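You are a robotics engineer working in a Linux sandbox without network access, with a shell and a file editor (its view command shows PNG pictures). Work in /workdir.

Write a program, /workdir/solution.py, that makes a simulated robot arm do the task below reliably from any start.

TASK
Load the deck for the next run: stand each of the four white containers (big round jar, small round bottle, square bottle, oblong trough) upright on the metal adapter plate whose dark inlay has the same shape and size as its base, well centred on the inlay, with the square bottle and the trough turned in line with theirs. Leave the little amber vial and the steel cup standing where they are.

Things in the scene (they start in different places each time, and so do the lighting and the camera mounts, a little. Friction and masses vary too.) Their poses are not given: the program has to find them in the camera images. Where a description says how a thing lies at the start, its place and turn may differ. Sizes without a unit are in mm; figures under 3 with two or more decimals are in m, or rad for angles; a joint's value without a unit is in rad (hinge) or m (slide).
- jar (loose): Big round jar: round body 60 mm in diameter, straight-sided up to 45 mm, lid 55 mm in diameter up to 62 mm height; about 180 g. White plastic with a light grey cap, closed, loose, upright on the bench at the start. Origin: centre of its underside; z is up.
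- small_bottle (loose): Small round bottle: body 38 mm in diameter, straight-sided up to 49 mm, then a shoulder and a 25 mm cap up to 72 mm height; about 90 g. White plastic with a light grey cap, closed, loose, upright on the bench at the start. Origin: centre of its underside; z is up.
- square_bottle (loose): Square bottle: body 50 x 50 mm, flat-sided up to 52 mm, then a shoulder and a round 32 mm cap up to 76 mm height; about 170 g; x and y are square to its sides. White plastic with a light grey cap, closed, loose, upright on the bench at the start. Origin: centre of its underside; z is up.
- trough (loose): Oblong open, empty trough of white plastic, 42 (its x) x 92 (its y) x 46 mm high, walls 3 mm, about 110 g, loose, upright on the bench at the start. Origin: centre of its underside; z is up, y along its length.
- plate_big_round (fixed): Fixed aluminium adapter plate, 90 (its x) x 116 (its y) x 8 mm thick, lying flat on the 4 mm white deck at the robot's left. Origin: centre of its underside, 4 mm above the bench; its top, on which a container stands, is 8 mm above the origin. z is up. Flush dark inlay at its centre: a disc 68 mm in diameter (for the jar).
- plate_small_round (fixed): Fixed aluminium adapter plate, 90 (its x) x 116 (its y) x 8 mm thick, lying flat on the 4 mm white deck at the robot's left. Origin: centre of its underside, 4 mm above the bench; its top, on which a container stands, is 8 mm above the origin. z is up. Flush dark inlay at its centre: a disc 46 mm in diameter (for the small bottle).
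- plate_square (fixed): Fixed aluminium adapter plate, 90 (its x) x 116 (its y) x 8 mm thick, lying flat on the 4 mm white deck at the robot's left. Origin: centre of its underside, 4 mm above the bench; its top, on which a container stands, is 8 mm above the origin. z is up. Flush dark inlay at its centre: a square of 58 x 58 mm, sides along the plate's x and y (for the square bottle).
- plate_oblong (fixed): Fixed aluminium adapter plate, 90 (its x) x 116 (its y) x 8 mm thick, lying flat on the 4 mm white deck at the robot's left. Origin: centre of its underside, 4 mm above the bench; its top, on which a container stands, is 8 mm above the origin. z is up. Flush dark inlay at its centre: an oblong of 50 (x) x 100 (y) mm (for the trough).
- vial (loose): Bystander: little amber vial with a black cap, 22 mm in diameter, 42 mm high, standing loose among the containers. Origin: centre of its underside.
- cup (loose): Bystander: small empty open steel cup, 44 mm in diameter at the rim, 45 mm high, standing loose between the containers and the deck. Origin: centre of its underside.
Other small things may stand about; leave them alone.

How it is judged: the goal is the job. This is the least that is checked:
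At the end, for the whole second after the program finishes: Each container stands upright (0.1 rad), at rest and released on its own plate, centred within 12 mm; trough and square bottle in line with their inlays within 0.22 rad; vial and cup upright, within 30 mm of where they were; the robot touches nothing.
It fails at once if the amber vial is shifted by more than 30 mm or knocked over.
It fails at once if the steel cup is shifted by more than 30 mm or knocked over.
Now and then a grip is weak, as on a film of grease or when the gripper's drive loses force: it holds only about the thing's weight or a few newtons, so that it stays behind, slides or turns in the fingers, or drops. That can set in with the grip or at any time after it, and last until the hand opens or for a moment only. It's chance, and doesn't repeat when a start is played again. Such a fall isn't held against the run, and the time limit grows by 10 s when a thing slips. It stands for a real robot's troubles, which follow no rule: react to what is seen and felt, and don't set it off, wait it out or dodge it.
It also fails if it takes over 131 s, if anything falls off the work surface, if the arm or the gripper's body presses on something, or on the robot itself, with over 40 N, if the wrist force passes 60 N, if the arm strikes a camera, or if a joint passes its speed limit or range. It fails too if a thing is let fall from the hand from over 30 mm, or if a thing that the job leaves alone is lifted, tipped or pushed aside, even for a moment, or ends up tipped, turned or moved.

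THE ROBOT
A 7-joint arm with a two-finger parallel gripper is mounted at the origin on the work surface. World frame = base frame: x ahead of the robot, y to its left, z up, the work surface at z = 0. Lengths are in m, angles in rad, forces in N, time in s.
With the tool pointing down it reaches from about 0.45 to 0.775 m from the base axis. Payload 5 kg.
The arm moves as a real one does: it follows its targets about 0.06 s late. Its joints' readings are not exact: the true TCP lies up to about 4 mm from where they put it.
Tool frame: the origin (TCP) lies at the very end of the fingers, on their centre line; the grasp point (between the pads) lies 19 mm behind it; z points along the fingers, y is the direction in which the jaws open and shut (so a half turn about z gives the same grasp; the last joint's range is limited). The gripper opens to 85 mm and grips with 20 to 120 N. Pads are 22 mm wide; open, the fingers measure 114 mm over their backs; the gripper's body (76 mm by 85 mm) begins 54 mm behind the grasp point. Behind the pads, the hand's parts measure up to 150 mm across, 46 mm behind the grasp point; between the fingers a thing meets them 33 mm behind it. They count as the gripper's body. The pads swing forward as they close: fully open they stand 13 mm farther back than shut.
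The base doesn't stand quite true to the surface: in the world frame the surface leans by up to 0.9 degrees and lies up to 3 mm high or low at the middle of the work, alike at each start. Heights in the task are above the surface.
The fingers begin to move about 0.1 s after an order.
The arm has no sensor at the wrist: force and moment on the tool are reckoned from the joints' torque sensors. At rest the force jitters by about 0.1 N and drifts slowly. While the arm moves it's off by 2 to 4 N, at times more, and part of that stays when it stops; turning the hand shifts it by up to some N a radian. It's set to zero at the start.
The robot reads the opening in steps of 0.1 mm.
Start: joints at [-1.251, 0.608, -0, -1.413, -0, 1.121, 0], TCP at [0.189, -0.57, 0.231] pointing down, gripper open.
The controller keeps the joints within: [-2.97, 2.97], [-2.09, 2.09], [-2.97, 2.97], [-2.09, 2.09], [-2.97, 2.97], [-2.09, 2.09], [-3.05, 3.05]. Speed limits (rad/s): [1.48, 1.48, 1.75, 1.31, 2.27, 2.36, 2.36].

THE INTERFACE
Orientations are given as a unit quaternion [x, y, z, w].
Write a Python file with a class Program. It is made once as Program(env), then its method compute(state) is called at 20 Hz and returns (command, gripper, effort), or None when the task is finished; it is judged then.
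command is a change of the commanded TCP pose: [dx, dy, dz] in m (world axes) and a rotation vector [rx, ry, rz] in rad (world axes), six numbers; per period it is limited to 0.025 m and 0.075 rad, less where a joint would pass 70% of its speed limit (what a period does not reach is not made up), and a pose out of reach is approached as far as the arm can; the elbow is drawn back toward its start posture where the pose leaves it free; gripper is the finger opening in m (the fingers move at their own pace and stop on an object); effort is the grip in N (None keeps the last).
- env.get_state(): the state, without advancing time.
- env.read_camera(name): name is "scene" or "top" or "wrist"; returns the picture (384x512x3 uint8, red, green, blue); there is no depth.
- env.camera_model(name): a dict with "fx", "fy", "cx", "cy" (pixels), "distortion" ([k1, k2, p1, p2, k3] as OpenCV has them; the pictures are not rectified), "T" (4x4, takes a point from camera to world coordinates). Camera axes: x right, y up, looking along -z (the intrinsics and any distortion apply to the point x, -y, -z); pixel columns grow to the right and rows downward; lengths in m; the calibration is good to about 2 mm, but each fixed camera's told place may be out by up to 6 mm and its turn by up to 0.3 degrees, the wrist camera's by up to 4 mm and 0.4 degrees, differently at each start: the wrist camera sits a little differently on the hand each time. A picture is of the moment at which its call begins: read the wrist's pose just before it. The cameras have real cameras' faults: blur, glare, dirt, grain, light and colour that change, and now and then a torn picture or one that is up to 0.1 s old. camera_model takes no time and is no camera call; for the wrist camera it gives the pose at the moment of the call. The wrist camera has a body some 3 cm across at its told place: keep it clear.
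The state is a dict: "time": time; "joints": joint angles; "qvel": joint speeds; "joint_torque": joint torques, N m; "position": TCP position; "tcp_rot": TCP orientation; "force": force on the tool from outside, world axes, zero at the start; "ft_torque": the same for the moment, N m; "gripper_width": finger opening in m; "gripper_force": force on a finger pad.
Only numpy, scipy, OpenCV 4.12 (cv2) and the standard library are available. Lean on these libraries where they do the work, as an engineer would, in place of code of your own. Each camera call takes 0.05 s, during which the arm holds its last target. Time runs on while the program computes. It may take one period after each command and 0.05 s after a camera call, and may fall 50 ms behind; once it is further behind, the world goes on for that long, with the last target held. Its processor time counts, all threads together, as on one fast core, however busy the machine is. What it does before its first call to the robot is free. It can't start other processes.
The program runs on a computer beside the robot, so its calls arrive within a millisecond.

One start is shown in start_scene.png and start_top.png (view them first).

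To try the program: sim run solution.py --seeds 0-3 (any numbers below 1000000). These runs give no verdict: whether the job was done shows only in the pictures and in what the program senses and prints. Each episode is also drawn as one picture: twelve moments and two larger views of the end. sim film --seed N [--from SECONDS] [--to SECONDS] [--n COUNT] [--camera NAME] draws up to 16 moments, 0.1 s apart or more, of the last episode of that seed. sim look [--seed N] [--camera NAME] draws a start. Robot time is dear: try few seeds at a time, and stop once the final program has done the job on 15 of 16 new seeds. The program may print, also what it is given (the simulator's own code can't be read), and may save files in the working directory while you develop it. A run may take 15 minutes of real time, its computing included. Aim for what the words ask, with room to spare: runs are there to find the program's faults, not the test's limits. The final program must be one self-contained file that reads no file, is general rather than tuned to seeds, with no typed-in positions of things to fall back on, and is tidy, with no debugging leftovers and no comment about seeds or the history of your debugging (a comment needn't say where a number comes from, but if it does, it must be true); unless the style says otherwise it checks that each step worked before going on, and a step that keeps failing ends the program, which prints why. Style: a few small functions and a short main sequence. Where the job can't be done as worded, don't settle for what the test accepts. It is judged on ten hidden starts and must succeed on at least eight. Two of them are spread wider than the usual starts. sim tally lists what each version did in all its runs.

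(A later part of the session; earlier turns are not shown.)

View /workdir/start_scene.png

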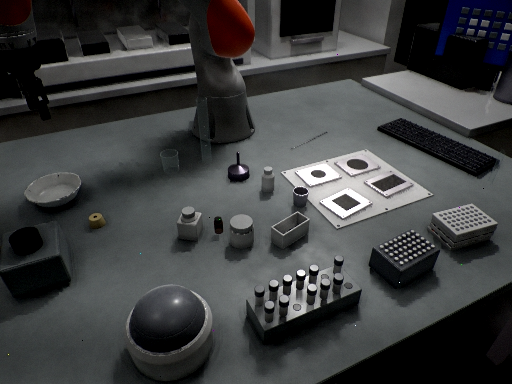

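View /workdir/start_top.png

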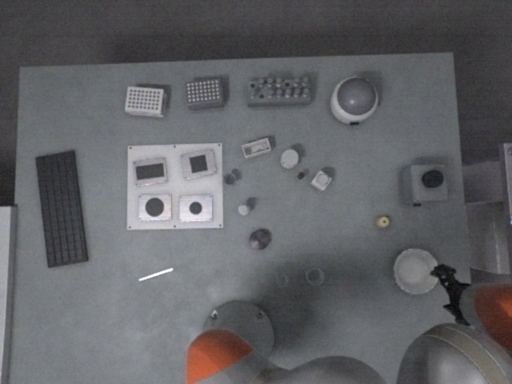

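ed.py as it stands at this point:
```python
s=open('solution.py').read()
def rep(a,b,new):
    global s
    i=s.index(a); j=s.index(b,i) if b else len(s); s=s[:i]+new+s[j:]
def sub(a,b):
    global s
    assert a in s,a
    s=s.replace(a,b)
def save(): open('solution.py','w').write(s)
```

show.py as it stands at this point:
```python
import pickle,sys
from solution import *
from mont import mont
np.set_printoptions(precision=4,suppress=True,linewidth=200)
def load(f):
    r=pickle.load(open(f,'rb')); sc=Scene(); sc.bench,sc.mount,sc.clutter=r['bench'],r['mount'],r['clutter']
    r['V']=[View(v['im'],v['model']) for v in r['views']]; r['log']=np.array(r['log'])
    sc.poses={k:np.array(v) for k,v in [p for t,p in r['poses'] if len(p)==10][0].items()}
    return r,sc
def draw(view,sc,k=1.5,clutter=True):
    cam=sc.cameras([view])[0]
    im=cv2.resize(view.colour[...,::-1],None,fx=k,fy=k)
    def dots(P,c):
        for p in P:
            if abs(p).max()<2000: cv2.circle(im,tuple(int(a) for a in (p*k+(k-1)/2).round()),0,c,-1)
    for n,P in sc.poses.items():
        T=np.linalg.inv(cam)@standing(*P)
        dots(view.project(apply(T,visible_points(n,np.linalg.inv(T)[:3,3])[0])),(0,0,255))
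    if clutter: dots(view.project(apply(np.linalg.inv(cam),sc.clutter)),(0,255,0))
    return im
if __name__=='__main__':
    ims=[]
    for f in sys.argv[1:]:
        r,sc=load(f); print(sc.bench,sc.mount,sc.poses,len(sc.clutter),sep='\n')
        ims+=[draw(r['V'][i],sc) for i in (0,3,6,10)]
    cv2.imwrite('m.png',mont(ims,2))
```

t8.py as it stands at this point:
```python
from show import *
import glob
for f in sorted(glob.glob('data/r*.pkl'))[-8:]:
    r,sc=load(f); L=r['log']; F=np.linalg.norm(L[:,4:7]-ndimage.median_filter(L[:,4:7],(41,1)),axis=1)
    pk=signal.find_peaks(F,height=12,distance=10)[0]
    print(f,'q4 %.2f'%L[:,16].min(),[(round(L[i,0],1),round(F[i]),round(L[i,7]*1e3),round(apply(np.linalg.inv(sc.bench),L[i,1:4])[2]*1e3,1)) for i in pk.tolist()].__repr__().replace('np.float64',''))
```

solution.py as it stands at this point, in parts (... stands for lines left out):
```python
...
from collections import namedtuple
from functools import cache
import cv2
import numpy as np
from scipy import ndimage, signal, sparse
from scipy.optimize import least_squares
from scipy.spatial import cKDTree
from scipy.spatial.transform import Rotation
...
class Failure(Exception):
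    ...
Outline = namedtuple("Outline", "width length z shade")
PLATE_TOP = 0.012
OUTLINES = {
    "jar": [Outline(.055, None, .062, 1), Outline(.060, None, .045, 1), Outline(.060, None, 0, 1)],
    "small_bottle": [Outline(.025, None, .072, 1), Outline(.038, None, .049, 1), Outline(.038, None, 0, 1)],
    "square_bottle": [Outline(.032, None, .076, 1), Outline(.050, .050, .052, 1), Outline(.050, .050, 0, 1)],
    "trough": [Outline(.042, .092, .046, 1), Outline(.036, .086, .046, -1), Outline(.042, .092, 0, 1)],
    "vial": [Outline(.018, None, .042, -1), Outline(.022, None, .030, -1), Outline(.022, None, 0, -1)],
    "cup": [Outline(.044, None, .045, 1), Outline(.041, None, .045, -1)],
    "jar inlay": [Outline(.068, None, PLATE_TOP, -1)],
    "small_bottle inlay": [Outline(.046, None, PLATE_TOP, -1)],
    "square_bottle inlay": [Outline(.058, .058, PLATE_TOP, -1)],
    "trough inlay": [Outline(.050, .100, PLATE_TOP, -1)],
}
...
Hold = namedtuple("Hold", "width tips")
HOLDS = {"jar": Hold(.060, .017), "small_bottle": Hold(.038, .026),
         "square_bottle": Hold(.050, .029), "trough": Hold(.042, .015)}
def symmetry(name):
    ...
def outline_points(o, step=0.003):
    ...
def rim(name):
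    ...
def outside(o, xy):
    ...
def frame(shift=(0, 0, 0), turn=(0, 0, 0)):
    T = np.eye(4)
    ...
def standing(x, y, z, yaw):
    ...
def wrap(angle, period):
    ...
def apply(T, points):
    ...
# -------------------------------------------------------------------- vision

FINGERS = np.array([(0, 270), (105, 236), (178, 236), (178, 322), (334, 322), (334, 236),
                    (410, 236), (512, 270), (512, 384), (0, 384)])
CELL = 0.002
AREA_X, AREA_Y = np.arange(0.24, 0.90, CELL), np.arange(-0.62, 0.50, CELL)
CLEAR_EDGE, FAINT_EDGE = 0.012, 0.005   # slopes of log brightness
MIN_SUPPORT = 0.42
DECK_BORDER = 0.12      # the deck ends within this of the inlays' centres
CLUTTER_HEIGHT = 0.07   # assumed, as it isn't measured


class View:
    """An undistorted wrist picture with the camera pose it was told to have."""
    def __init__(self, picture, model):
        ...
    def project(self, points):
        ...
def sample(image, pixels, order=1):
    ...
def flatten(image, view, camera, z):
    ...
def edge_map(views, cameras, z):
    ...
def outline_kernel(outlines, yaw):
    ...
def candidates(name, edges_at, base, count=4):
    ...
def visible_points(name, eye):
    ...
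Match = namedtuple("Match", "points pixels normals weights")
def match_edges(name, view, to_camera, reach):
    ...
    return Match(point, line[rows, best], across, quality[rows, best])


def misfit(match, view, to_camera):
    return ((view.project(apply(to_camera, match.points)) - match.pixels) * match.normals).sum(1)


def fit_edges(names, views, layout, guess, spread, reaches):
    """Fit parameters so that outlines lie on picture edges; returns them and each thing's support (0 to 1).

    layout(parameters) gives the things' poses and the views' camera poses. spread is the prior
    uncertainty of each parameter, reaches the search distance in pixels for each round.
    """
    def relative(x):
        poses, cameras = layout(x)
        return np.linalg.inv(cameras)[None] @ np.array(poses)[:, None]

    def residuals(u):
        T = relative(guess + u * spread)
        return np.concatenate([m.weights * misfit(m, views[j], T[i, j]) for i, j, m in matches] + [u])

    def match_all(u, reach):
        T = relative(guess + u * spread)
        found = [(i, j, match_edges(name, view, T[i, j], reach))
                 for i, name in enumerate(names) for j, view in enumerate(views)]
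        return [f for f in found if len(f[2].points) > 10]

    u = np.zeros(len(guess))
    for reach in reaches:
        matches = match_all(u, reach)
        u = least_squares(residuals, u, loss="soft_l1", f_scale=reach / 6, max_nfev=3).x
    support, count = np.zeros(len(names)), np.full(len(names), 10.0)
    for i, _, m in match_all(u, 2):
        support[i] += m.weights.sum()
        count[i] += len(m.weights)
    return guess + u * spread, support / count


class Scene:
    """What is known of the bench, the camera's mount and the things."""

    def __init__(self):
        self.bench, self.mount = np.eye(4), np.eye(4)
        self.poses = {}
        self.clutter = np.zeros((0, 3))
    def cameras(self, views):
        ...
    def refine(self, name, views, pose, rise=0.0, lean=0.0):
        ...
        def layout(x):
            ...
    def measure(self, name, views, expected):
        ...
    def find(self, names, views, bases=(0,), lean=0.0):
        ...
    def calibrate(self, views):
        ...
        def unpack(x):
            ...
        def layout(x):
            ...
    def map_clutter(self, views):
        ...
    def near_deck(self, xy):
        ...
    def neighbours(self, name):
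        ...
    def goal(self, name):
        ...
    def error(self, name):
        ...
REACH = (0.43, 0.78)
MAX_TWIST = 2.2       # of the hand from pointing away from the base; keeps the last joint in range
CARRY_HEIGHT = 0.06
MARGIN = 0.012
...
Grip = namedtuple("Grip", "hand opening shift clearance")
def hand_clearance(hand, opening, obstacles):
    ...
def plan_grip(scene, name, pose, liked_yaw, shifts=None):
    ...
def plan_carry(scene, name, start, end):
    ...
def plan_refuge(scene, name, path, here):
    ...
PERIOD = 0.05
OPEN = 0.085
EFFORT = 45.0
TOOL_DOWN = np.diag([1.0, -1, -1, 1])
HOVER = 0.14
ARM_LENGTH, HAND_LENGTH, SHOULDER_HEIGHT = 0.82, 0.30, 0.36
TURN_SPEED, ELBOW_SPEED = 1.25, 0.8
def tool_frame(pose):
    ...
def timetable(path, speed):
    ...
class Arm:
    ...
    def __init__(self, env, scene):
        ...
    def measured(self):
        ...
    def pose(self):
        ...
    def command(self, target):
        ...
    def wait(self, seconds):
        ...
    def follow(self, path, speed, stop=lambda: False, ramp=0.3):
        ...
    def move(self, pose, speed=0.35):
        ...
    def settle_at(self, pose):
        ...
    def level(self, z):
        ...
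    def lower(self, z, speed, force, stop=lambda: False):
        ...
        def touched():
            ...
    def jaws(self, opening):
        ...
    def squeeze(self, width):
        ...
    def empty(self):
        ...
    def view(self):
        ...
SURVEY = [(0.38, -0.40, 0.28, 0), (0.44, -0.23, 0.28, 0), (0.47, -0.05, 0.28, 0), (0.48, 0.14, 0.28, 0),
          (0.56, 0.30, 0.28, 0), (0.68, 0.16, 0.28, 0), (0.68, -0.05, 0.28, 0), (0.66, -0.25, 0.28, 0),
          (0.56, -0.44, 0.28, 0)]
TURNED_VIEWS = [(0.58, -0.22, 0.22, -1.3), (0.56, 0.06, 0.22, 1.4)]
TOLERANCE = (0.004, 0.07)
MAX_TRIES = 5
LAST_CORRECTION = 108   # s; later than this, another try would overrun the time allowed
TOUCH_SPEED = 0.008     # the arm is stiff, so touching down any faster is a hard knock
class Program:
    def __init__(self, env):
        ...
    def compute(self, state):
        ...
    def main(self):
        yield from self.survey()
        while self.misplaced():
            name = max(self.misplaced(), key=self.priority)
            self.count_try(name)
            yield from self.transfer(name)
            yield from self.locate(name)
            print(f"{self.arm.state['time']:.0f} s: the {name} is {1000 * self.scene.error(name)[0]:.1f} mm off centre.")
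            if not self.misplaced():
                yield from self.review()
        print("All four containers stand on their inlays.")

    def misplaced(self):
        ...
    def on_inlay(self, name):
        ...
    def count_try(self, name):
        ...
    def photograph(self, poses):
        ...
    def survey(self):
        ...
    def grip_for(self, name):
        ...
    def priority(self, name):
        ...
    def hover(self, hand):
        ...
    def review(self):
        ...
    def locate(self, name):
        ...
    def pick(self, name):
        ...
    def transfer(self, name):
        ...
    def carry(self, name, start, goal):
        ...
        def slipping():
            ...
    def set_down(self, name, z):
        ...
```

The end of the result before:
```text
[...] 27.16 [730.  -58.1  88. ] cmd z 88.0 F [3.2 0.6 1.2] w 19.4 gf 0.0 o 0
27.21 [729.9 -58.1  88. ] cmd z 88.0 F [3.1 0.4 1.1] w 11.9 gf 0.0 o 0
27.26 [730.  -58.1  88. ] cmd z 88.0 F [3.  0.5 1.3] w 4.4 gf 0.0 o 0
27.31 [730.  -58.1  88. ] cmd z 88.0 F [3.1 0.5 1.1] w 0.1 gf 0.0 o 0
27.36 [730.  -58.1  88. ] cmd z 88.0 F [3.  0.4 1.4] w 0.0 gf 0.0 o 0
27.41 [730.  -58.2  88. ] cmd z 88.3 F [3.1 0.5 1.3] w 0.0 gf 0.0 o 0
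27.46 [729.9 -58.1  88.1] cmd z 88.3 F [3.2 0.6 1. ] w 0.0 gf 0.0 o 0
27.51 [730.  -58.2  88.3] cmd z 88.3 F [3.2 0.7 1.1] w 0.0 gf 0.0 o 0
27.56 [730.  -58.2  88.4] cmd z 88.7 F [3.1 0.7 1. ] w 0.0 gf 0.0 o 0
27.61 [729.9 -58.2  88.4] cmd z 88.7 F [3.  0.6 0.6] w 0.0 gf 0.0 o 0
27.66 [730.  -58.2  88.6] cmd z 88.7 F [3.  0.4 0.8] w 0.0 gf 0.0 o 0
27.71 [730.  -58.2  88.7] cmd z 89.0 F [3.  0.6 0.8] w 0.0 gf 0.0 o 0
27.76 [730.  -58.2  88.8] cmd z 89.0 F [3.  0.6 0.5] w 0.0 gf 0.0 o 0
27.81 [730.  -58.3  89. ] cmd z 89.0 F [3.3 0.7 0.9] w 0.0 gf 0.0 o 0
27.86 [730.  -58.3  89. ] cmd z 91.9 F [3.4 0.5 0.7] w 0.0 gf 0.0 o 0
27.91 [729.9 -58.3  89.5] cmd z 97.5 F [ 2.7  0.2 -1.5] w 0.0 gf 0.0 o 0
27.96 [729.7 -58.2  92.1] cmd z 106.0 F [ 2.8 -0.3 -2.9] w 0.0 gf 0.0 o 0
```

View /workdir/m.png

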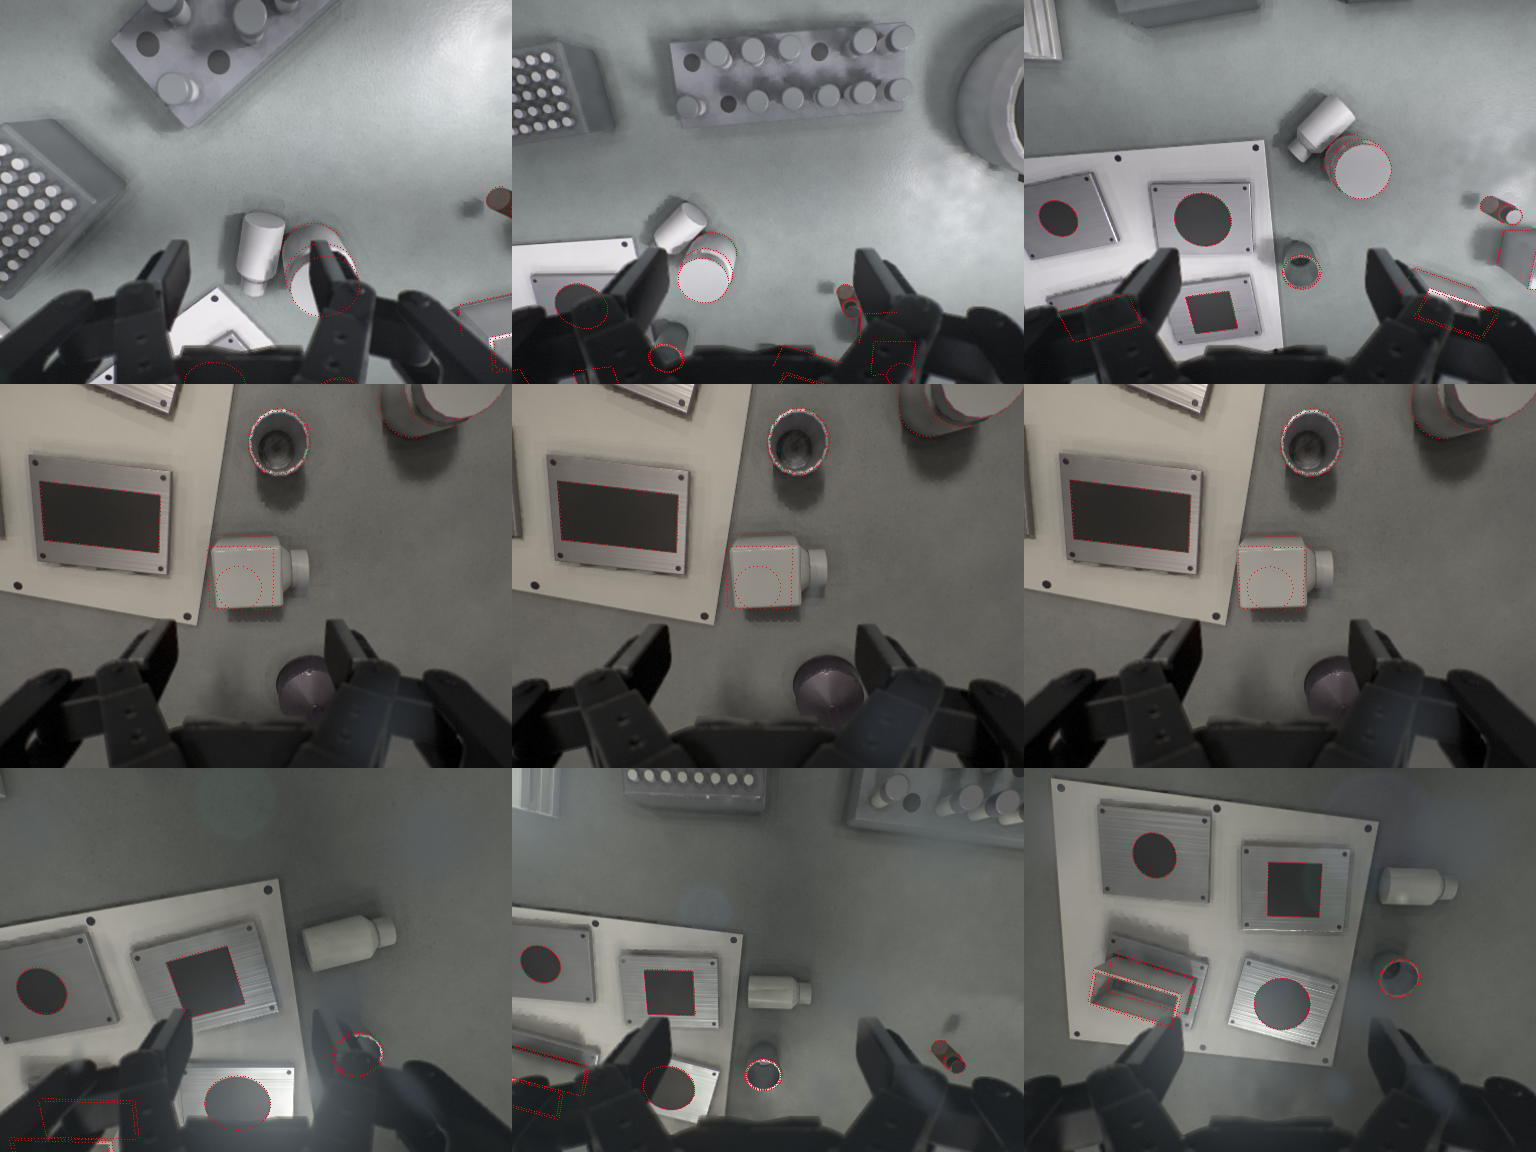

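```bash
cd /workdir; python3 - <<'E'
from ed import *
rep("    support, count = np.zeros(len(names))","class Scene",'''    matches = match_all(u, 2)
    return guess + u * spread, [support_of(name, [m for i, _, m in matches if i == k]) for k, name in enumerate(names)]


''')
sub('''def fit_edges(''','''def support_of(name, matches):
    """How much of a thing's outlines was found, 0 to 1. Its top must show too, or it may be lying down."""
    weights = np.concatenate([m.weights for m in matches] + [[]])
    top = np.concatenate([m.points[:, 2] for m in matches] + [[]]) == OUTLINES[name][0].z
    return min(weights.sum() / (len(weights) + 10), 1.7 * weights[top].sum() / (top.sum() + 3))


def fit_edges(''')
save()
E
cat > t9.py <<'E'
from show import *
import glob,solution as S
from multiprocessing import Pool
def both(sc,n,vs,p):
    ms=[match_edges(n,v,np.linalg.inv(c)@standing(*p),2) for v,c in zip(vs,sc.cameras(vs))]
    w=np.concatenate([m.weights for m in ms]); top=np.concatenate([m.points[:,2] for m in ms])==OUTLINES[n][0].z
    return w.sum()/(len(w)+10), w[top].sum()/(top.sum()+3)
def job(f):
    r,sc=load(f); out=[]
    for n in OUTLINES: out.append(('survey',n,both(sc,n,r['V'][:9],sc.poses[n]),f))
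    for i in range(11,len(r['V'])-1):
        v=r['V'][i]; t=r['views'][i]['t']
        if r['views'][i+1]['t']!=t: continue
        c=sc.cameras([v])[0]; tcp=apply(c,np.array([0,0.027,0.155]))
        P=[p for tt,p in r['poses'] if tt>=t-1e-6]
        if not P: P=[r['poses'][-1][1]]
        for n in HOLDS:
            if n in P[0]:
                p=np.array(P[0][n])
                if c[2,3]>0.3 or np.hypot(*(p[:2]-tcp[:2]))<0.02:
                    q,_=sc.measure(n,r['V'][i:i+2],p)
                    out.append(('review' if c[2,3]>.3 else 'plate' if p[2]>.008 else 'bench',n,both(sc,n,r['V'][i:i+2],q),f))
    return out
if __name__=='__main__':
    fs=sorted(glob.glob('data/r*.pkl'))[2:]
    o=sum(Pool(4).map(job,[f for f in fs if '19078805' not in f]),[])
    for k in ('survey','bench','plate','review'):
        for n in OUTLINES:
            A=np.array([s for a,b,s,_ in o if a==k and b==n])
            if len(A): print(k,n,len(A),np.sort(A[:,0])[:3].round(2),np.sort(A[:,1])[:3].round(2),np.median(A,0).round(2))
    print([np.round(x[2],2) for x in job('data/r19078805.pkl') if x[1]=='square_bottle'])
    for f,n in (('r19078805','square_bottle'),):
        r,sc=load('data/%s.pkl'%f); sc.poses={k:np.array(v) for k,v in r['poses'][-1][1].items() if k!=n}
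        vs=[v for v,w in zip(r['V'],r['views']) if 50.5<w['t']<56 and sc.cameras([v])[0][2,3]>0.3]; print(len(vs),sc.find([n],vs,(0,PLATE_TOP),0.1),sc.poses.get(n))
E
OMP_NUM_THREADS=1 python3 t9.py
```

```text
survey jar 28 [0.68 0.68 0.69] [0.78 0.78 0.84] [0.73 0.88]
survey small_bottle 28 [0.61 0.65 0.65] [0.72 0.72 0.73] [0.71 0.78]
survey square_bottle 28 [0.74 0.74 0.75] [0.57 0.66 0.66] [0.78 0.74]
survey trough 28 [0.79 0.8  0.84] [0.78 0.86 0.86] [0.87 0.92]
survey vial 28 [0.62 0.64 0.64] [0.59 0.61 0.62] [0.67 0.65]
survey cup 28 [0.66 0.66 0.69] [0.67 0.67 0.7 ] [0.73 0.74]
survey jar inlay 28 [0.87 0.92 0.93] [0.9  0.95 0.96] [0.94 0.97]
survey small_bottle inlay 28 [0.88 0.88 0.9 ] [0.92 0.93 0.94] [0.92 0.96]
survey square_bottle inlay 28 [0.89 0.9  0.91] [0.91 0.92 0.94] [0.94 0.96]
survey trough inlay 28 [0.91 0.93 0.94] [0.92 0.95 0.95] [0.94 0.96]
bench jar 33 [0.72 0.72 0.72] [0.77 0.77 0.78] [0.75 0.85]
bench small_bottle 38 [0.64 0.67 0.68] [0.68 0.69 0.69] [0.73 0.74]
bench square_bottle 31 [0.7  0.7  0.71] [0.56 0.6  0.61] [0.75 0.66]
bench trough 37 [0.72 0.74 0.77] [0.73 0.74 0.8 ] [0.88 0.9 ]
plate jar 25 [0.53 0.55 0.56] [0.47 0.5  0.52] [0.62 0.61]
plate small_bottle 24 [0.48 0.48 0.49] [0.32 0.47 0.49] [0.61 0.56]
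plate square_bottle 25 [0.5  0.5  0.52] [0.42 0.46 0.47] [0.64 0.53]
plate trough 26 [0.75 0.77 0.77] [0.75 0.77 0.77] [0.82 0.82]
review jar 23 [0.56 0.56 0.58] [0.54 0.56 0.58] [0.64 0.64]
review small_bottle 23 [0.51 0.51 0.52] [0.5  0.53 0.53] [0.61 0.6 ]
review square_bottle 23 [0.59 0.6  0.61] [0.56 0.56 0.58] [0.7  0.65]
review trough 23 [0.74 0.76 0.78] [0.7  0.74 0.74] [0.88 0.88]
[array([0.74, 0.81]), array([0.72, 0.81]), array([0.35, 0.22]), array([0.35, 0.22]), array([0.32, 0.22]), array([0.35, 0.27]), array([0.36, 0.24]), array([0.34, 0.22]), array([0.36, 0.21]), array([0.39, 0.25])]
3 ['square_bottle'] None
```

```bash
cd /workdir; python3 - <<'E'
from ed import *
sub("MIN_SUPPORT = 0.42","MIN_SUPPORT = 0.45")
sub('''            print(f"{self.arm.state['time']:.0f} s: the {name} is {1000 * self.scene.error(name)[0]:.1f} mm off centre.")
''','''            distance, turn = self.scene.error(name)
            print(f"{self.arm.state['time']:.0f} s: the {name} is {1000 * distance:.1f} mm, {turn:.2f} rad from its inlay.")
''')
save()
E
cat solution.py; awk 'length>120{print FILENAME": "FNR}' solution.py; python3 -m pyflakes solution.py
```

```text
"""Stand four containers on their adapter plates.

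The wrist camera surveys the bench. Known outlines are matched to the edges in its pictures, which
also gives the camera's true place on the hand and the lean of the bench. Each container is then
gripped from above, carried round the other things, set down by touch and checked by eye.

Poses are (x, y, z, yaw) in the bench frame: the world frame, leant to lie on the surface.
"""
from collections import namedtuple
from functools import cache

import cv2
import numpy as np
from scipy import ndimage, signal, sparse
from scipy.optimize import least_squares
from scipy.spatial import cKDTree
from scipy.spatial.transform import Rotation

cv2.setNumThreads(1)


class Failure(Exception):
    """A step that can't be done; it ends the program."""


# ---------------------------------------------------------------- the things

# A level outline of a thing: a circle if length is None, else a rectangle.
# shade is +1 if it is usually lighter inside than outside, -1 if darker.
Outline = namedtuple("Outline", "width length z shade")
PLATE_TOP = 0.012
OUTLINES = {
    "jar": [Outline(.055, None, .062, 1), Outline(.060, None, .045, 1), Outline(.060, None, 0, 1)],
    "small_bottle": [Outline(.025, None, .072, 1), Outline(.038, None, .049, 1), Outline(.038, None, 0, 1)],
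    "square_bottle": [Outline(.032, None, .076, 1), Outline(.050, .050, .052, 1), Outline(.050, .050, 0, 1)],
    "trough": [Outline(.042, .092, .046, 1), Outline(.036, .086, .046, -1), Outline(.042, .092, 0, 1)],
    "vial": [Outline(.018, None, .042, -1), Outline(.022, None, .030, -1), Outline(.022, None, 0, -1)],
    "cup": [Outline(.044, None, .045, 1), Outline(.041, None, .045, -1)],
    "jar inlay": [Outline(.068, None, PLATE_TOP, -1)],
    "small_bottle inlay": [Outline(.046, None, PLATE_TOP, -1)],
    "square_bottle inlay": [Outline(.058, .058, PLATE_TOP, -1)],
    "trough inlay": [Outline(.050, .100, PLATE_TOP, -1)],
}

# Width between the jaws, and height of the fingertips above the container's underside.
Hold = namedtuple("Hold", "width tips")
HOLDS = {"jar": Hold(.060, .017), "small_bottle": Hold(.038, .026),
         "square_bottle": Hold(.050, .029), "trough": Hold(.042, .015)}


def symmetry(name):
    """The turn that leaves a thing looking the same; 0 if it is round."""
    boxes = [o for o in OUTLINES[name] if o.length]
    return 0 if not boxes else np.pi / 2 if boxes[0].width == boxes[0].length else np.pi


@cache
def outline_points(o, step=0.003):
    """Points on an outline and their outward normals, in the thing's frame."""
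    if o.length is None:
        turn = np.exp(1j * np.linspace(0, 2 * np.pi, int(np.pi * o.width / step), endpoint=False))
        point, normal = turn * o.width / 2, turn
    else:
        sides = [(n, out, np.arange(step - along / 2, along / 2 - step / 2, step))
                 for n, out, along in zip((1, 1j, -1, -1j), (o.width, o.length) * 2, (o.length, o.width) * 2)]
        point = np.concatenate([n * (out / 2 + 1j * s) for n, out, s in sides])
        normal = np.concatenate([n + 0j * s for n, _, s in sides])
    flat = np.zeros(len(point))
    return np.c_[point.real, point.imag, flat + o.z], np.c_[normal.real, normal.imag, flat]


def rim(name):
    return np.vstack([outline_points(o)[0] for o in OUTLINES[name]])


def outside(o, xy):
    """Distance of points (thing's frame) from an outline, negative within it."""
    if o.length is None:
        return np.hypot(xy[..., 0], xy[..., 1]) - o.width / 2
    d = np.abs(xy[..., :2]) - (o.width / 2, o.length / 2)
    return np.linalg.norm(np.maximum(d, 0), axis=-1) + np.minimum(d.max(-1), 0)


def frame(shift=(0, 0, 0), turn=(0, 0, 0)):
    T = np.eye(4)
    T[:3, :3], T[:3, 3] = cv2.Rodrigues(np.array(turn, float))[0], shift
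    return T


def standing(x, y, z, yaw):
    return frame((x, y, z), (0, 0, yaw))


def wrap(angle, period):
    return (angle + period / 2) % period - period / 2 if period else 0.0


def apply(T, points):
    return points @ T[:3, :3].T + T[:3, 3]


# -------------------------------------------------------------------- vision

FINGERS = np.array([(0, 270), (105, 236), (178, 236), (178, 322), (334, 322), (334, 236),
                    (410, 236), (512, 270), (512, 384), (0, 384)])
CELL = 0.002
AREA_X, AREA_Y = np.arange(0.24, 0.90, CELL), np.arange(-0.62, 0.50, CELL)
CLEAR_EDGE, FAINT_EDGE = 0.012, 0.005   # slopes of log brightness
MIN_SUPPORT = 0.45
DECK_BORDER = 0.12      # the deck ends within this of the inlays' centres
CLUTTER_HEIGHT = 0.07   # assumed, as it isn't measured


class View:
    """An undistorted wrist picture with the camera pose it was told to have."""

    def __init__(self, picture, model):
        self.K = np.array([[model["fx"], 0, model["cx"]], [0, model["fy"], model["cy"]], [0, 0, 1]])
        self.told = np.array(model["T"]) @ np.diag([1, -1, -1, 1])
        lens = np.array(model["distortion"])
        free = cv2.fillPoly(np.full(picture.shape[:2], 255, np.uint8), [FINGERS], 0)
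        self.free = cv2.erode(cv2.undistort(free, self.K, lens), np.ones((5, 5)), borderValue=0) == 255
        self.colour = cv2.undistort(picture, self.K, lens)
        self.grey = cv2.GaussianBlur(np.log(self.colour.mean(2, dtype=np.float32) + 25), (0, 0), 0.7)
        self.slope = [cv2.Sobel(self.grey, -1, *axis, scale=1 / 8) for axis in ((1, 0), (0, 1))]

    def project(self, points):
        p = points @ self.K.T
        return p[..., :2] / p[..., 2:]


def sample(image, pixels, order=1):
    return ndimage.map_coordinates(image, [pixels[..., 1], pixels[..., 0]], order=order)


def flatten(image, view, camera, z):
    """A picture redrawn on the cells of the area, as if all it shows lay at height z."""
    cells = np.array([[CELL, 0, AREA_X[0]], [0, CELL, AREA_Y[0]], [0, 0, z], [0, 0, 1]])
    return cv2.warpPerspective(image.astype(np.float32), view.K @ np.linalg.inv(camera)[:3] @ cells,
                               (len(AREA_X), len(AREA_Y)), flags=cv2.INTER_LINEAR | cv2.WARP_INVERSE_MAP)


def edge_map(views, cameras, z):
    """Edges that the views agree on at height z, as complex numbers of doubled angle."""
    total, count = 0, 0
    for view, camera in zip(views, cameras):
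        grey = flatten(view.grey, view, camera, z)
        free = cv2.erode(flatten(view.free, view, camera, z), None) > 0.99
        g = cv2.Sobel(grey, -1, 1, 0, scale=1 / 8) + 1j * cv2.Sobel(grey, -1, 0, 1, scale=1 / 8)
        total, count = total + free * g * g / (g.real ** 2 + g.imag ** 2 + CLEAR_EDGE ** 2), count + free
    return (total / (count + 0.7)).astype(np.complex64)


def outline_kernel(outlines, yaw):
    """What the edge map looks like on these outlines, ready to be convolved with it."""
    point, normal = (apply(standing(0, 0, 0, yaw), np.vstack(p))
                     for p in zip(*(outline_points(o, 0.001) for o in outlines)))
    cell = np.round(point[:, :2] / CELL).astype(int)
    reach = np.abs(cell).max()
    kernel = np.zeros((2 * reach + 1,) * 2, np.complex64)
    np.add.at(kernel, tuple(reach - cell.T[::-1]), (normal[:, 0] - 1j * normal[:, 1]) ** 2 / len(point))
    return kernel


def candidates(name, edges_at, base, count=4):
    """The poses, standing at height base, at which a thing's upper outlines fit the edge maps best."""
    yaws = np.arange(0, symmetry(name) or 0.01, np.pi / 24)
    levels = {o.z for o in OUTLINES[name]} - {0}
    scores = np.zeros((len(yaws), len(AREA_Y), len(AREA_X)))
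    for score, yaw in zip(scores, yaws):
        for z in levels:
            kernel = outline_kernel([o for o in OUTLINES[name] if o.z == z], yaw)
            score += signal.fftconvolve(edges_at(base + z), kernel, "same").real
    best = scores.max(0)
    rows, cols = np.nonzero(best == cv2.dilate(best, np.ones((21, 21))))
    top = np.argsort(-best[rows, cols])[:count]
    return [np.array([AREA_X[c], AREA_Y[r], base, yaws[scores[:, r, c].argmax()]])
            for r, c in zip(rows[top], cols[top])]


def visible_points(name, eye):
    """Outline points, normals and shades that a camera at `eye` (thing's frame) can see."""
    parts = []
    for o in OUTLINES[name]:
        point, normal = outline_points(o)
        ray = eye - point
        seen = (ray * normal).sum(1) > 0.03 * np.linalg.norm(ray, axis=1) if o.z == 0 else np.ones(len(point), bool)
        for above in OUTLINES[name]:
            if above.z > o.z:
                seen &= outside(above, point + ray * (above.z - o.z) / ray[:, 2:]) > 0.0015
        parts.append((point[seen], normal[seen], np.full(seen.sum(), o.shade)))
    return [np.concatenate(p) for p in zip(*parts)]


Match = namedtuple("Match", "points pixels normals weights")


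def match_edges(name, view, to_camera, reach):
    """Pair each visible outline point with the best picture edge within `reach` pixels across it."""
    point, normal, shade = visible_points(name, np.linalg.inv(to_camera)[:3, 3])
    pixel = view.project(apply(to_camera, point))
    along = view.project(apply(to_camera, point + 1e-4 * np.cross((0, 0, 1), normal))) - pixel
    across = along[:, ::-1] * (-1, 1) / np.linalg.norm(along, axis=1, keepdims=True)
    keep = sample(view.free, pixel, 0)
    point, pixel, across, shade = point[keep], pixel[keep], across[keep], shade[keep]
    steps = np.arange(-reach, reach + 0.01, 0.25)
    line = pixel[:, None] + steps[:, None] * across[:, None]
    gx, gy = (sample(s, line) for s in view.slope)
    fall = -(gx * across[:, :1] + gy * across[:, 1:]) * shade[:, None]
    size = np.abs(fall)
    peak = np.zeros_like(size, bool)
    peak[:, 1:-1] = (size[:, 1:-1] >= size[:, :-2]) & (size[:, 1:-1] > size[:, 2:])
    parallel = (size / (np.hypot(gx, gy) + 1e-6)) ** 6
    quality = peak * parallel * size / (size + FAINT_EDGE) * np.where(fall > 0, 1, 0.4)
    best = (quality * np.exp(-0.5 * (steps / reach) ** 2)).argmax(1)
    rows = np.arange(len(best))
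    return Match(point, line[rows, best], across, quality[rows, best])


def misfit(match, view, to_camera):
    return ((view.project(apply(to_camera, match.points)) - match.pixels) * match.normals).sum(1)


def support_of(name, matches):
    """How much of a thing's outlines was found, 0 to 1. Its top must show too, or it may be lying down."""
    weights = np.concatenate([m.weights for m in matches] + [[]])
    top = np.concatenate([m.points[:, 2] for m in matches] + [[]]) == OUTLINES[name][0].z
    return min(weights.sum() / (len(weights) + 10), 1.7 * weights[top].sum() / (top.sum() + 3))


def fit_edges(names, views, layout, guess, spread, reaches):
    """Fit parameters so that outlines lie on picture edges; returns them and each thing's support (0 to 1).

    layout(parameters) gives the things' poses and the views' camera poses. spread is the prior
    uncertainty of each parameter, reaches the search distance in pixels for each round.
    """
    def relative(x):
        poses, cameras = layout(x)
        return np.linalg.inv(cameras)[None] @ np.array(poses)[:, None]

    def residuals(u):
        T = relative(guess + u * spread)
        return np.concatenate([m.weights * misfit(m, views[j], T[i, j]) for i, j, m in matches] + [u])

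    def match_all(u, reach):
        T = relative(guess + u * spread)
        found = [(i, j, match_edges(name, view, T[i, j], reach))
                 for i, name in enumerate(names) for j, view in enumerate(views)]
        return [f for f in found if len(f[2].points) > 10]

    u = np.zeros(len(guess))
    for reach in reaches:
        matches = match_all(u, reach)
        u = least_squares(residuals, u, loss="soft_l1", f_scale=reach / 6, max_nfev=3).x
    matches = match_all(u, 2)
    return guess + u * spread, [support_of(name, [m for i, _, m in matches if i == k]) for k, name in enumerate(names)]


class Scene:
    """What is known of the bench, the camera's mount and the things."""

    def __init__(self):
        self.bench, self.mount = np.eye(4), np.eye(4)
        self.poses = {}
        self.clutter = np.zeros((0, 3))

    def cameras(self, views):
        return np.linalg.inv(self.bench) @ np.array([v.told for v in views]) @ self.mount

    def refine(self, name, views, pose, rise=0.0, lean=0.0):
        """Fit one thing near a pose, its height and lean as uncertain as given; returns the pose and its support."""
        cameras, middle = self.cameras(views), frame((0, 0, OUTLINES[name][0].z / 2))

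        def layout(x):
            return [standing(*x[:4]) @ middle @ frame(turn=(x[4], x[5], 0)) @ np.linalg.inv(middle)], cameras

        spread = np.array([0.01, 0.01, rise, 0.2 * bool(symmetry(name)), lean, lean])
        x, support = fit_edges([name], views, layout, np.r_[pose, 0, 0], spread, (8, 6, 3, 2) if lean else (6, 3, 2))
        return x[:4], support[0]

    def measure(self, name, views, expected):
        """The best fit from several starts round an expected pose."""
        starts = [expected + (dx, dy, 0, 0) for dx, dy in ((0, 0), (.006, 0), (-.006, 0), (0, .006), (0, -.006))]
        return max((self.refine(name, views, start) for start in starts), key=lambda fit: fit[1])

    def find(self, names, views, bases=(0,), lean=0.0):
        """Search the pictures for the named things; returns the names of those not found."""
        edges_at = cache(lambda z: edge_map(views, self.cameras(views), z))
        fits = [(name, *self.refine(name, views, pose, 0.003, lean))
                for name in names for base in bases for pose in candidates(name, edges_at, base)]
        for name, pose, support in sorted(fits, key=lambda fit: -fit[2]):
            rivals = [p for n, p in self.poses.items() if n.endswith("inlay") == name.endswith("inlay")]
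            taken = any(np.hypot(*(p - pose)[:2]) < 0.028 for p in rivals)
            if name not in self.poses and not taken and support > MIN_SUPPORT and abs(pose[2]) < 0.025:
                self.poses[name] = pose
        return [name for name in names if name not in self.poses]

    def calibrate(self, views):
        """Fit the camera's mount, the bench's height and lean and all poses together."""
        names, told = list(self.poses), np.array([v.told for v in views])

        def unpack(x):
            mount, bench = frame(x[:3], x[3:6]), frame((0, 0, x[6]), (x[7], x[8], 0))
            return mount, bench, np.insert(x[9:].reshape(-1, 3), 2, 0, axis=1)

        def layout(x):
            mount, bench, poses = unpack(x)
            return [standing(*p) for p in poses], np.linalg.inv(bench) @ told @ mount

        guess = np.concatenate([np.zeros(9)] + [self.poses[n][[0, 1, 3]] for n in names])
        spread = np.concatenate([[0.002] * 3, [0.004] * 3, [0.01, 0.015, 0.015]]
                                + [(0.01, 0.01, 0.1 * bool(symmetry(n))) for n in names])
        x, _ = fit_edges(names, views, layout, guess, spread, (8, 5, 3, 2))
        self.mount, self.bench, poses = unpack(x)
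        self.poses = dict(zip(names, poses))

    def map_clutter(self, views):
        """Note where sharp edges (those of shadows are soft) belong to no known thing, nor to the deck."""
< truncated lines 319-410 >
...y).query(obstacles[:, :2])[0] - MARGIN
    tips = HOLDS[name].tips
    needed = obstacles[:, 2] + MARGIN + np.select([away < radius, away < 0.075], [tips, 0], -np.inf)
    height = max(CARRY_HEIGHT + tips, needed.max())
    return np.c_[xy, np.full(len(xy), height), np.linspace(start[3], end[3], len(xy))]


def plan_refuge(scene, name, path, here):
    """The shortest stretch of a carry path from here to open bench, or to either of its ends."""
    room = cKDTree(np.vstack([scene.neighbours(name), scene.clutter])[:, :2]).query(path[:, :2])[0]
    safe = (room > 0.07) & ~scene.near_deck(path[:, :2])
    safe[[0, -1]] = True
    away = np.hypot(*(path - here)[:, :2].T)
    first, last = away.argmin(), np.where(safe, away, np.inf).argmin()
    return path[np.linspace(first, last, abs(last - first) + 1).round().astype(int)]


# -------------------------------------------------------------------- motion

PERIOD = 0.05
OPEN = 0.085
EFFORT = 45.0
TOOL_DOWN = np.diag([1.0, -1, -1, 1])
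HOVER = 0.14
ARM_LENGTH, HAND_LENGTH, SHOULDER_HEIGHT = 0.82, 0.30, 0.36
TURN_SPEED, ELBOW_SPEED = 1.25, 0.8


def tool_frame(pose):
    """The tool's frame at a pose: pointing down, but leaning inwards where the elbow would fold too far."""
    radius = np.hypot(*pose[:2])
    lean = max(REACH[0] - radius, 0) / HAND_LENGTH * np.array([-pose[1], pose[0], 0]) / radius
    return frame(pose[:3], lean) @ standing(0, 0, 0, pose[3]) @ TOOL_DOWN


def timetable(path, speed):
    """When each pose of a path is passed, at a pace that the joints can keep."""
    x, y, z, yaw = path.T
    elbow = 2 * np.arccos(np.minimum(np.sqrt(x * x + y * y + (z + HAND_LENGTH - SHOULDER_HEIGHT) ** 2) / ARM_LENGTH, 1))
    turns = np.abs(np.diff([yaw / TURN_SPEED, (yaw - np.arctan2(y, x)) / TURN_SPEED, elbow / ELBOW_SPEED]))
    travel = np.linalg.norm(np.diff(path[:, :3], axis=0), axis=1) / speed
    return np.r_[0, np.cumsum(np.maximum(travel, turns.max(0)))]


class Arm:
    """Moves the hand through poses in the bench frame. Methods that take time are generators of commands."""

    def __init__(self, env, scene):
        self.env, self.scene = env, scene
        self.state = env.get_state()
        self.target = self.measured()
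        self.opening = OPEN

    def measured(self):
        return frame(self.state["position"], Rotation.from_quat(self.state["tcp_rot"]).as_rotvec())

    def pose(self):
        T = np.linalg.inv(self.scene.bench) @ self.target
        radial = np.arctan2(T[1, 3], T[0, 3])
        return np.r_[T[:3, 3], radial + wrap(np.arctan2(T[1, 0], T[0, 0]) - radial, 2 * np.pi)]

    def command(self, target):
        turn = Rotation.from_matrix(target[:3, :3] @ self.target[:3, :3].T).as_rotvec()
        change, self.target = np.r_[target[:3, 3] - self.target[:3, 3], turn], target
        return change, self.opening, EFFORT

    def wait(self, seconds):
        for _ in range(round(seconds / PERIOD)):
            yield self.command(self.target)

    def follow(self, path, speed, stop=lambda: False, ramp=0.3):
        """Run smoothly along a path of poses; returns whether stop() ended it early."""
        path = np.vstack([self.pose(), path])
        times = timetable(path, speed)
        pace = np.convolve(np.ones(int(times[-1] / PERIOD) + 1), np.ones(round(ramp / PERIOD)))
        for t in np.cumsum(pace) / pace.sum() * times[-1]:
            if stop():
                return True
            yield self.command(self.scene.bench @ tool_frame([np.interp(t, times, c) for c in path.T]))
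        return False

    def move(self, pose, speed=0.35):
        """Go to a pose, swinging round the base, and come to rest there."""
        ends = np.array([(np.hypot(p[0], p[1]), np.arctan2(p[1], p[0]), p[2], p[3]) for p in (self.pose(), pose)])
        r, angle, z, yaw = np.linspace(*ends, 20).T
        yield from self.follow(np.c_[r * np.cos(angle), r * np.sin(angle), z, yaw], speed)
        yield from self.settle_at(pose)

    def settle_at(self, pose):
        """Let the arm come to rest, and make up whatever the controller left out of the last move."""
        for _ in range(3):
            yield from self.wait(0.25)
            if np.abs(self.measured() - self.target)[:3].max() < 0.002:
                return
            self.target = self.measured()
            yield from self.follow([pose], 0.1)
        raise Failure(f"the arm does not get to {np.round(pose, 3)}")

    def level(self, z):
        """The present pose at another height."""
        return self.pose() * (1, 1, 0, 1) + (0, 0, z, 0)

    def lower(self, z, speed, force, stop=lambda: False):
        """Go straight down to z, unless something bears on the hand first; returns whether it stopped early."""
        forces = []

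        def touched():
            forces.append(self.state["force"][2])
            return forces[-1] - np.median(forces[-12:]) > force or stop()

        early = yield from self.follow([self.level(z)], speed, touched, ramp=0.15)
        if early:
            yield self.command(frame((0, 0, 0.0003)) @ self.measured())
            yield from self.wait(0.1)
        return early

    def jaws(self, opening):
        """Order an opening and wait until the fingers have stopped."""
        self.opening = opening
        yield from self.wait(0.2)
        for _ in range(40):
            before = self.state["gripper_width"]
            yield from self.wait(0.1)
            if abs(self.state["gripper_width"] - before) < 0.0003:
                return

    def squeeze(self, width):
        """Close on a thing of this width, gently, as the pads swing down and press it onto the bench."""
        for opening in np.arange(width + 0.005, width - 0.005, -0.0015):
            self.opening = opening
            yield from self.wait(PERIOD)
        yield from self.jaws(0)

    def empty(self):
        return self.state["gripper_width"] < 0.02

    def view(self):
        model = self.env.camera_model("wrist")
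        return View(self.env.read_camera("wrist"), model)


# ------------------------------------------------------------------- the job

# Hand poses from which the camera covers the arm's reach, and turned ones that show up its offset.
SURVEY = [(0.38, -0.40, 0.28, 0), (0.44, -0.23, 0.28, 0), (0.47, -0.05, 0.28, 0), (0.48, 0.14, 0.28, 0),
          (0.56, 0.30, 0.28, 0), (0.68, 0.16, 0.28, 0), (0.68, -0.05, 0.28, 0), (0.66, -0.25, 0.28, 0),
          (0.56, -0.44, 0.28, 0)]
TURNED_VIEWS = [(0.58, -0.22, 0.22, -1.3), (0.56, 0.06, 0.22, 1.4)]
TOLERANCE = (0.004, 0.07)
MAX_TRIES = 5
LAST_CORRECTION = 108   # s; later than this, another try would overrun the time allowed
TOUCH_SPEED = 0.008     # the arm is stiff, so touching down any faster is a hard knock


class Program:
    def __init__(self, env):
        self.scene = Scene()
        self.arm = Arm(env, self.scene)
        self.tries = dict.fromkeys(HOLDS, 0)
        self.steps = self.main()

    def compute(self, state):
        self.arm.state = state
        try:
            return next(self.steps, None)
        except Failure as why:
            print(f"Stopped: {why}")
            return None

    def main(self):
        yield from self.survey()
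        while self.misplaced():
            name = max(self.misplaced(), key=self.priority)
            self.count_try(name)
            yield from self.transfer(name)
            yield from self.locate(name)
            distance, turn = self.scene.error(name)
            print(f"{self.arm.state['time']:.0f} s: the {name} is {1000 * distance:.1f} mm, {turn:.2f} rad from its inlay.")
            if not self.misplaced():
                yield from self.review()
        print("All four containers stand on their inlays.")

    def misplaced(self):
        return [name for name in HOLDS if not np.less(self.scene.error(name), TOLERANCE).all()]

    def on_inlay(self, name):
        return np.less(self.scene.error(name), np.multiply(TOLERANCE, 2.5)).all()

    def count_try(self, name):
        self.tries[name] += 1
        if self.tries[name] > MAX_TRIES:
            raise Failure(f"the {name} is not centred on its inlay after {MAX_TRIES} tries")
        if self.on_inlay(name) and self.arm.state["time"] > LAST_CORRECTION:
            raise Failure(f"no time is left to centre the {name} better")

    def photograph(self, poses):
        views = []
        for pose in poses:
            yield from self.arm.move(pose)
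            views.append(self.arm.view())
        return views

    def survey(self):
        """Find every thing, and calibrate the camera and the bench on them."""
        views = yield from self.photograph(SURVEY)
        turned = yield from self.photograph(TURNED_VIEWS)
        missing = self.scene.find(list(OUTLINES), views)
        if len(missing) < len(OUTLINES) / 2:
            self.scene.calibrate(views + turned)
            missing = self.scene.find(missing, views + turned)
        if missing:
            raise Failure(f"can't find the {', '.join(missing)}")
        self.scene.map_clutter(views + turned)

    def grip_for(self, name):
        pose = self.scene.poses[name]
        return plan_grip(self.scene, name, pose, np.arctan2(pose[1], pose[0]))

    def priority(self, name):
        """Corrections come last; before them, containers with room for the fingers, farthest plate first."""
        return not self.on_inlay(name), min(self.grip_for(name).clearance, MARGIN), self.scene.goal(name)[1]

    def hover(self, hand):
        self.arm.opening = OPEN
        yield from self.arm.move(np.r_[hand[:2], HOVER, hand[3]])

    def review(self):
        """Look over the whole deck, and closely at any container that isn't where it was left."""
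        scene = self.scene
        self.arm.opening = OPEN
        middle = np.mean([scene.goal(name) for name in HOLDS], axis=0)
        yield from self.arm.move((middle[0] - 0.04, middle[1], 0.26, 0))
        views = [self.arm.view(), self.arm.view()]
        for name in HOLDS:
            pose, support = scene.measure(name, views, scene.poses[name])
            if support < MIN_SUPPORT or np.hypot(*(pose - scene.poses[name])[:2]) > TOLERANCE[0]:
                yield from self.hover(self.grip_for(name).hand)
                yield from self.locate(name)

    def locate(self, name):
        """Measure a container from above where it should be; search round that place if it isn't there."""
        arm, scene = self.arm, self.scene
        yield from arm.move(arm.level(HOVER))
        expected = scene.poses.pop(name)
        pose, support = scene.measure(name, [arm.view(), arm.view()], expected)
        if support > MIN_SUPPORT:
            scene.poses[name] = pose
            return
        arm.opening = OPEN
        radius, angle = np.clip(np.hypot(*expected[:2]), 0.51, 0.70), np.arctan2(expected[1], expected[0])
        ring = [(r * np.cos(a), r * np.sin(a), 0.22, angle) for r, a in (
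            (radius - 0.06, angle - 0.12), (radius + 0.06, angle - 0.1),
            (radius + 0.06, angle + 0.1), (radius - 0.06, angle + 0.12))]
        if scene.find([name], (yield from self.photograph(ring)), bases=(0, PLATE_TOP), lean=0.1):
            raise Failure(f"the {name} is lost or no longer upright")

    def pick(self, name):
        """Close the hand on a container; returns the grip, or None with the hand open if that failed."""
        arm = self.arm
        for _ in range(3):
            grip = self.grip_for(name)
            yield from self.hover(grip.hand)
            yield from self.locate(name)
            grip = plan_grip(self.scene, name, self.scene.poses[name], grip.hand[3])
            if np.linalg.norm(arm.pose()[:3] - (*grip.hand[:2], HOVER)) < 0.025:
                break
        else:
            raise Failure(f"the {name} can't be measured from above")
        if grip.clearance < 0.002:
            raise Failure(f"there is no room for the fingers round the {name}")
        arm.opening = grip.opening
        yield from arm.move(np.r_[grip.hand[:2], 0.10, grip.hand[3]])
        if not (yield from arm.lower(grip.hand[2], 0.08, force=12)):
            yield from arm.squeeze(HOLDS[name].width)
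            if abs(arm.state["gripper_width"] - HOLDS[name].width) < 0.004:
                return grip
        yield from arm.jaws(grip.opening)

    def transfer(self, name):
        """Take a container to its plate. Leaves the hand open, and the container's likely pose in the scene."""
        arm, scene = self.arm, self.scene
        grip = yield from self.pick(name)
        if not grip:
            print(f"No proper grip on the {name}.")
            return
        goal = plan_grip(scene, name, scene.goal(name), grip.hand[3], [grip.shift]).hand
        end = yield from self.carry(name, grip.hand, goal)
        yield from self.set_down(name, end[2])
        yield from arm.jaws(grip.opening)
        centre = apply(standing(*end), np.array([grip.shift, 0, -HOLDS[name].tips]))
        scene.poses[name] = np.r_[centre, scene.poses[name][3] + end[3] - grip.hand[3]]

    def carry(self, name, start, goal):
        """Bring the load over the goal, or over the nearest safe place if the grip weakens.

        Returns the hand's pose for setting it down there.
        """
        arm = self.arm
        path, width = plan_carry(self.scene, name, start, goal), arm.state["gripper_width"]

        def slipping():
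            return abs(arm.state["gripper_width"] - width) > 0.002 or arm.state["gripper_force"] < EFFORT / 2

        in_lift = yield from arm.follow(path[:1], 0.12, slipping)
        if not in_lift and not (yield from arm.follow(path, 0.18, slipping)):
            yield from arm.settle_at(path[-1])
            return goal
        print(f"{arm.state['time']:.0f} s: the grip on the {name} gave way.")
        yield from arm.jaws(0)
        if not in_lift and not arm.empty():
            yield from arm.follow(plan_refuge(self.scene, name, path, arm.pose()), 0.08, arm.empty)
            yield from arm.wait(0.2)
        return next((p for p in (start, goal) if np.hypot(*(p - arm.pose())[:2]) < 0.002), arm.level(HOLDS[name].tips))

    def set_down(self, name, z):
        """Lower the load until it stands: with the fingertips at z, or higher if it has slid down in them."""
        arm, hold = self.arm, HOLDS[name]
        by_body = abs(arm.state["gripper_width"] - hold.width) < 0.004
        highest = z + (0.03 if by_body else OUTLINES[name][0].z - hold.tips)
        if arm.pose()[2] > highest:
            yield from arm.lower(highest, 0.08, 8, arm.empty)
        yield from arm.lower(z - 0.004, TOUCH_SPEED, 3.5, arm.empty)
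        if arm.pose()[2] > z + 0.005:   # an early touch must be felt twice before the hand lets go
            yield from arm.lower(z - 0.004, TOUCH_SPEED, 3.5, arm.empty)
        if arm.empty():                 # it has fallen; the fingers may be inside it, so they open only above
            yield from arm.move(arm.level(HOVER))
solution.py: 329
solution.py: 587
```

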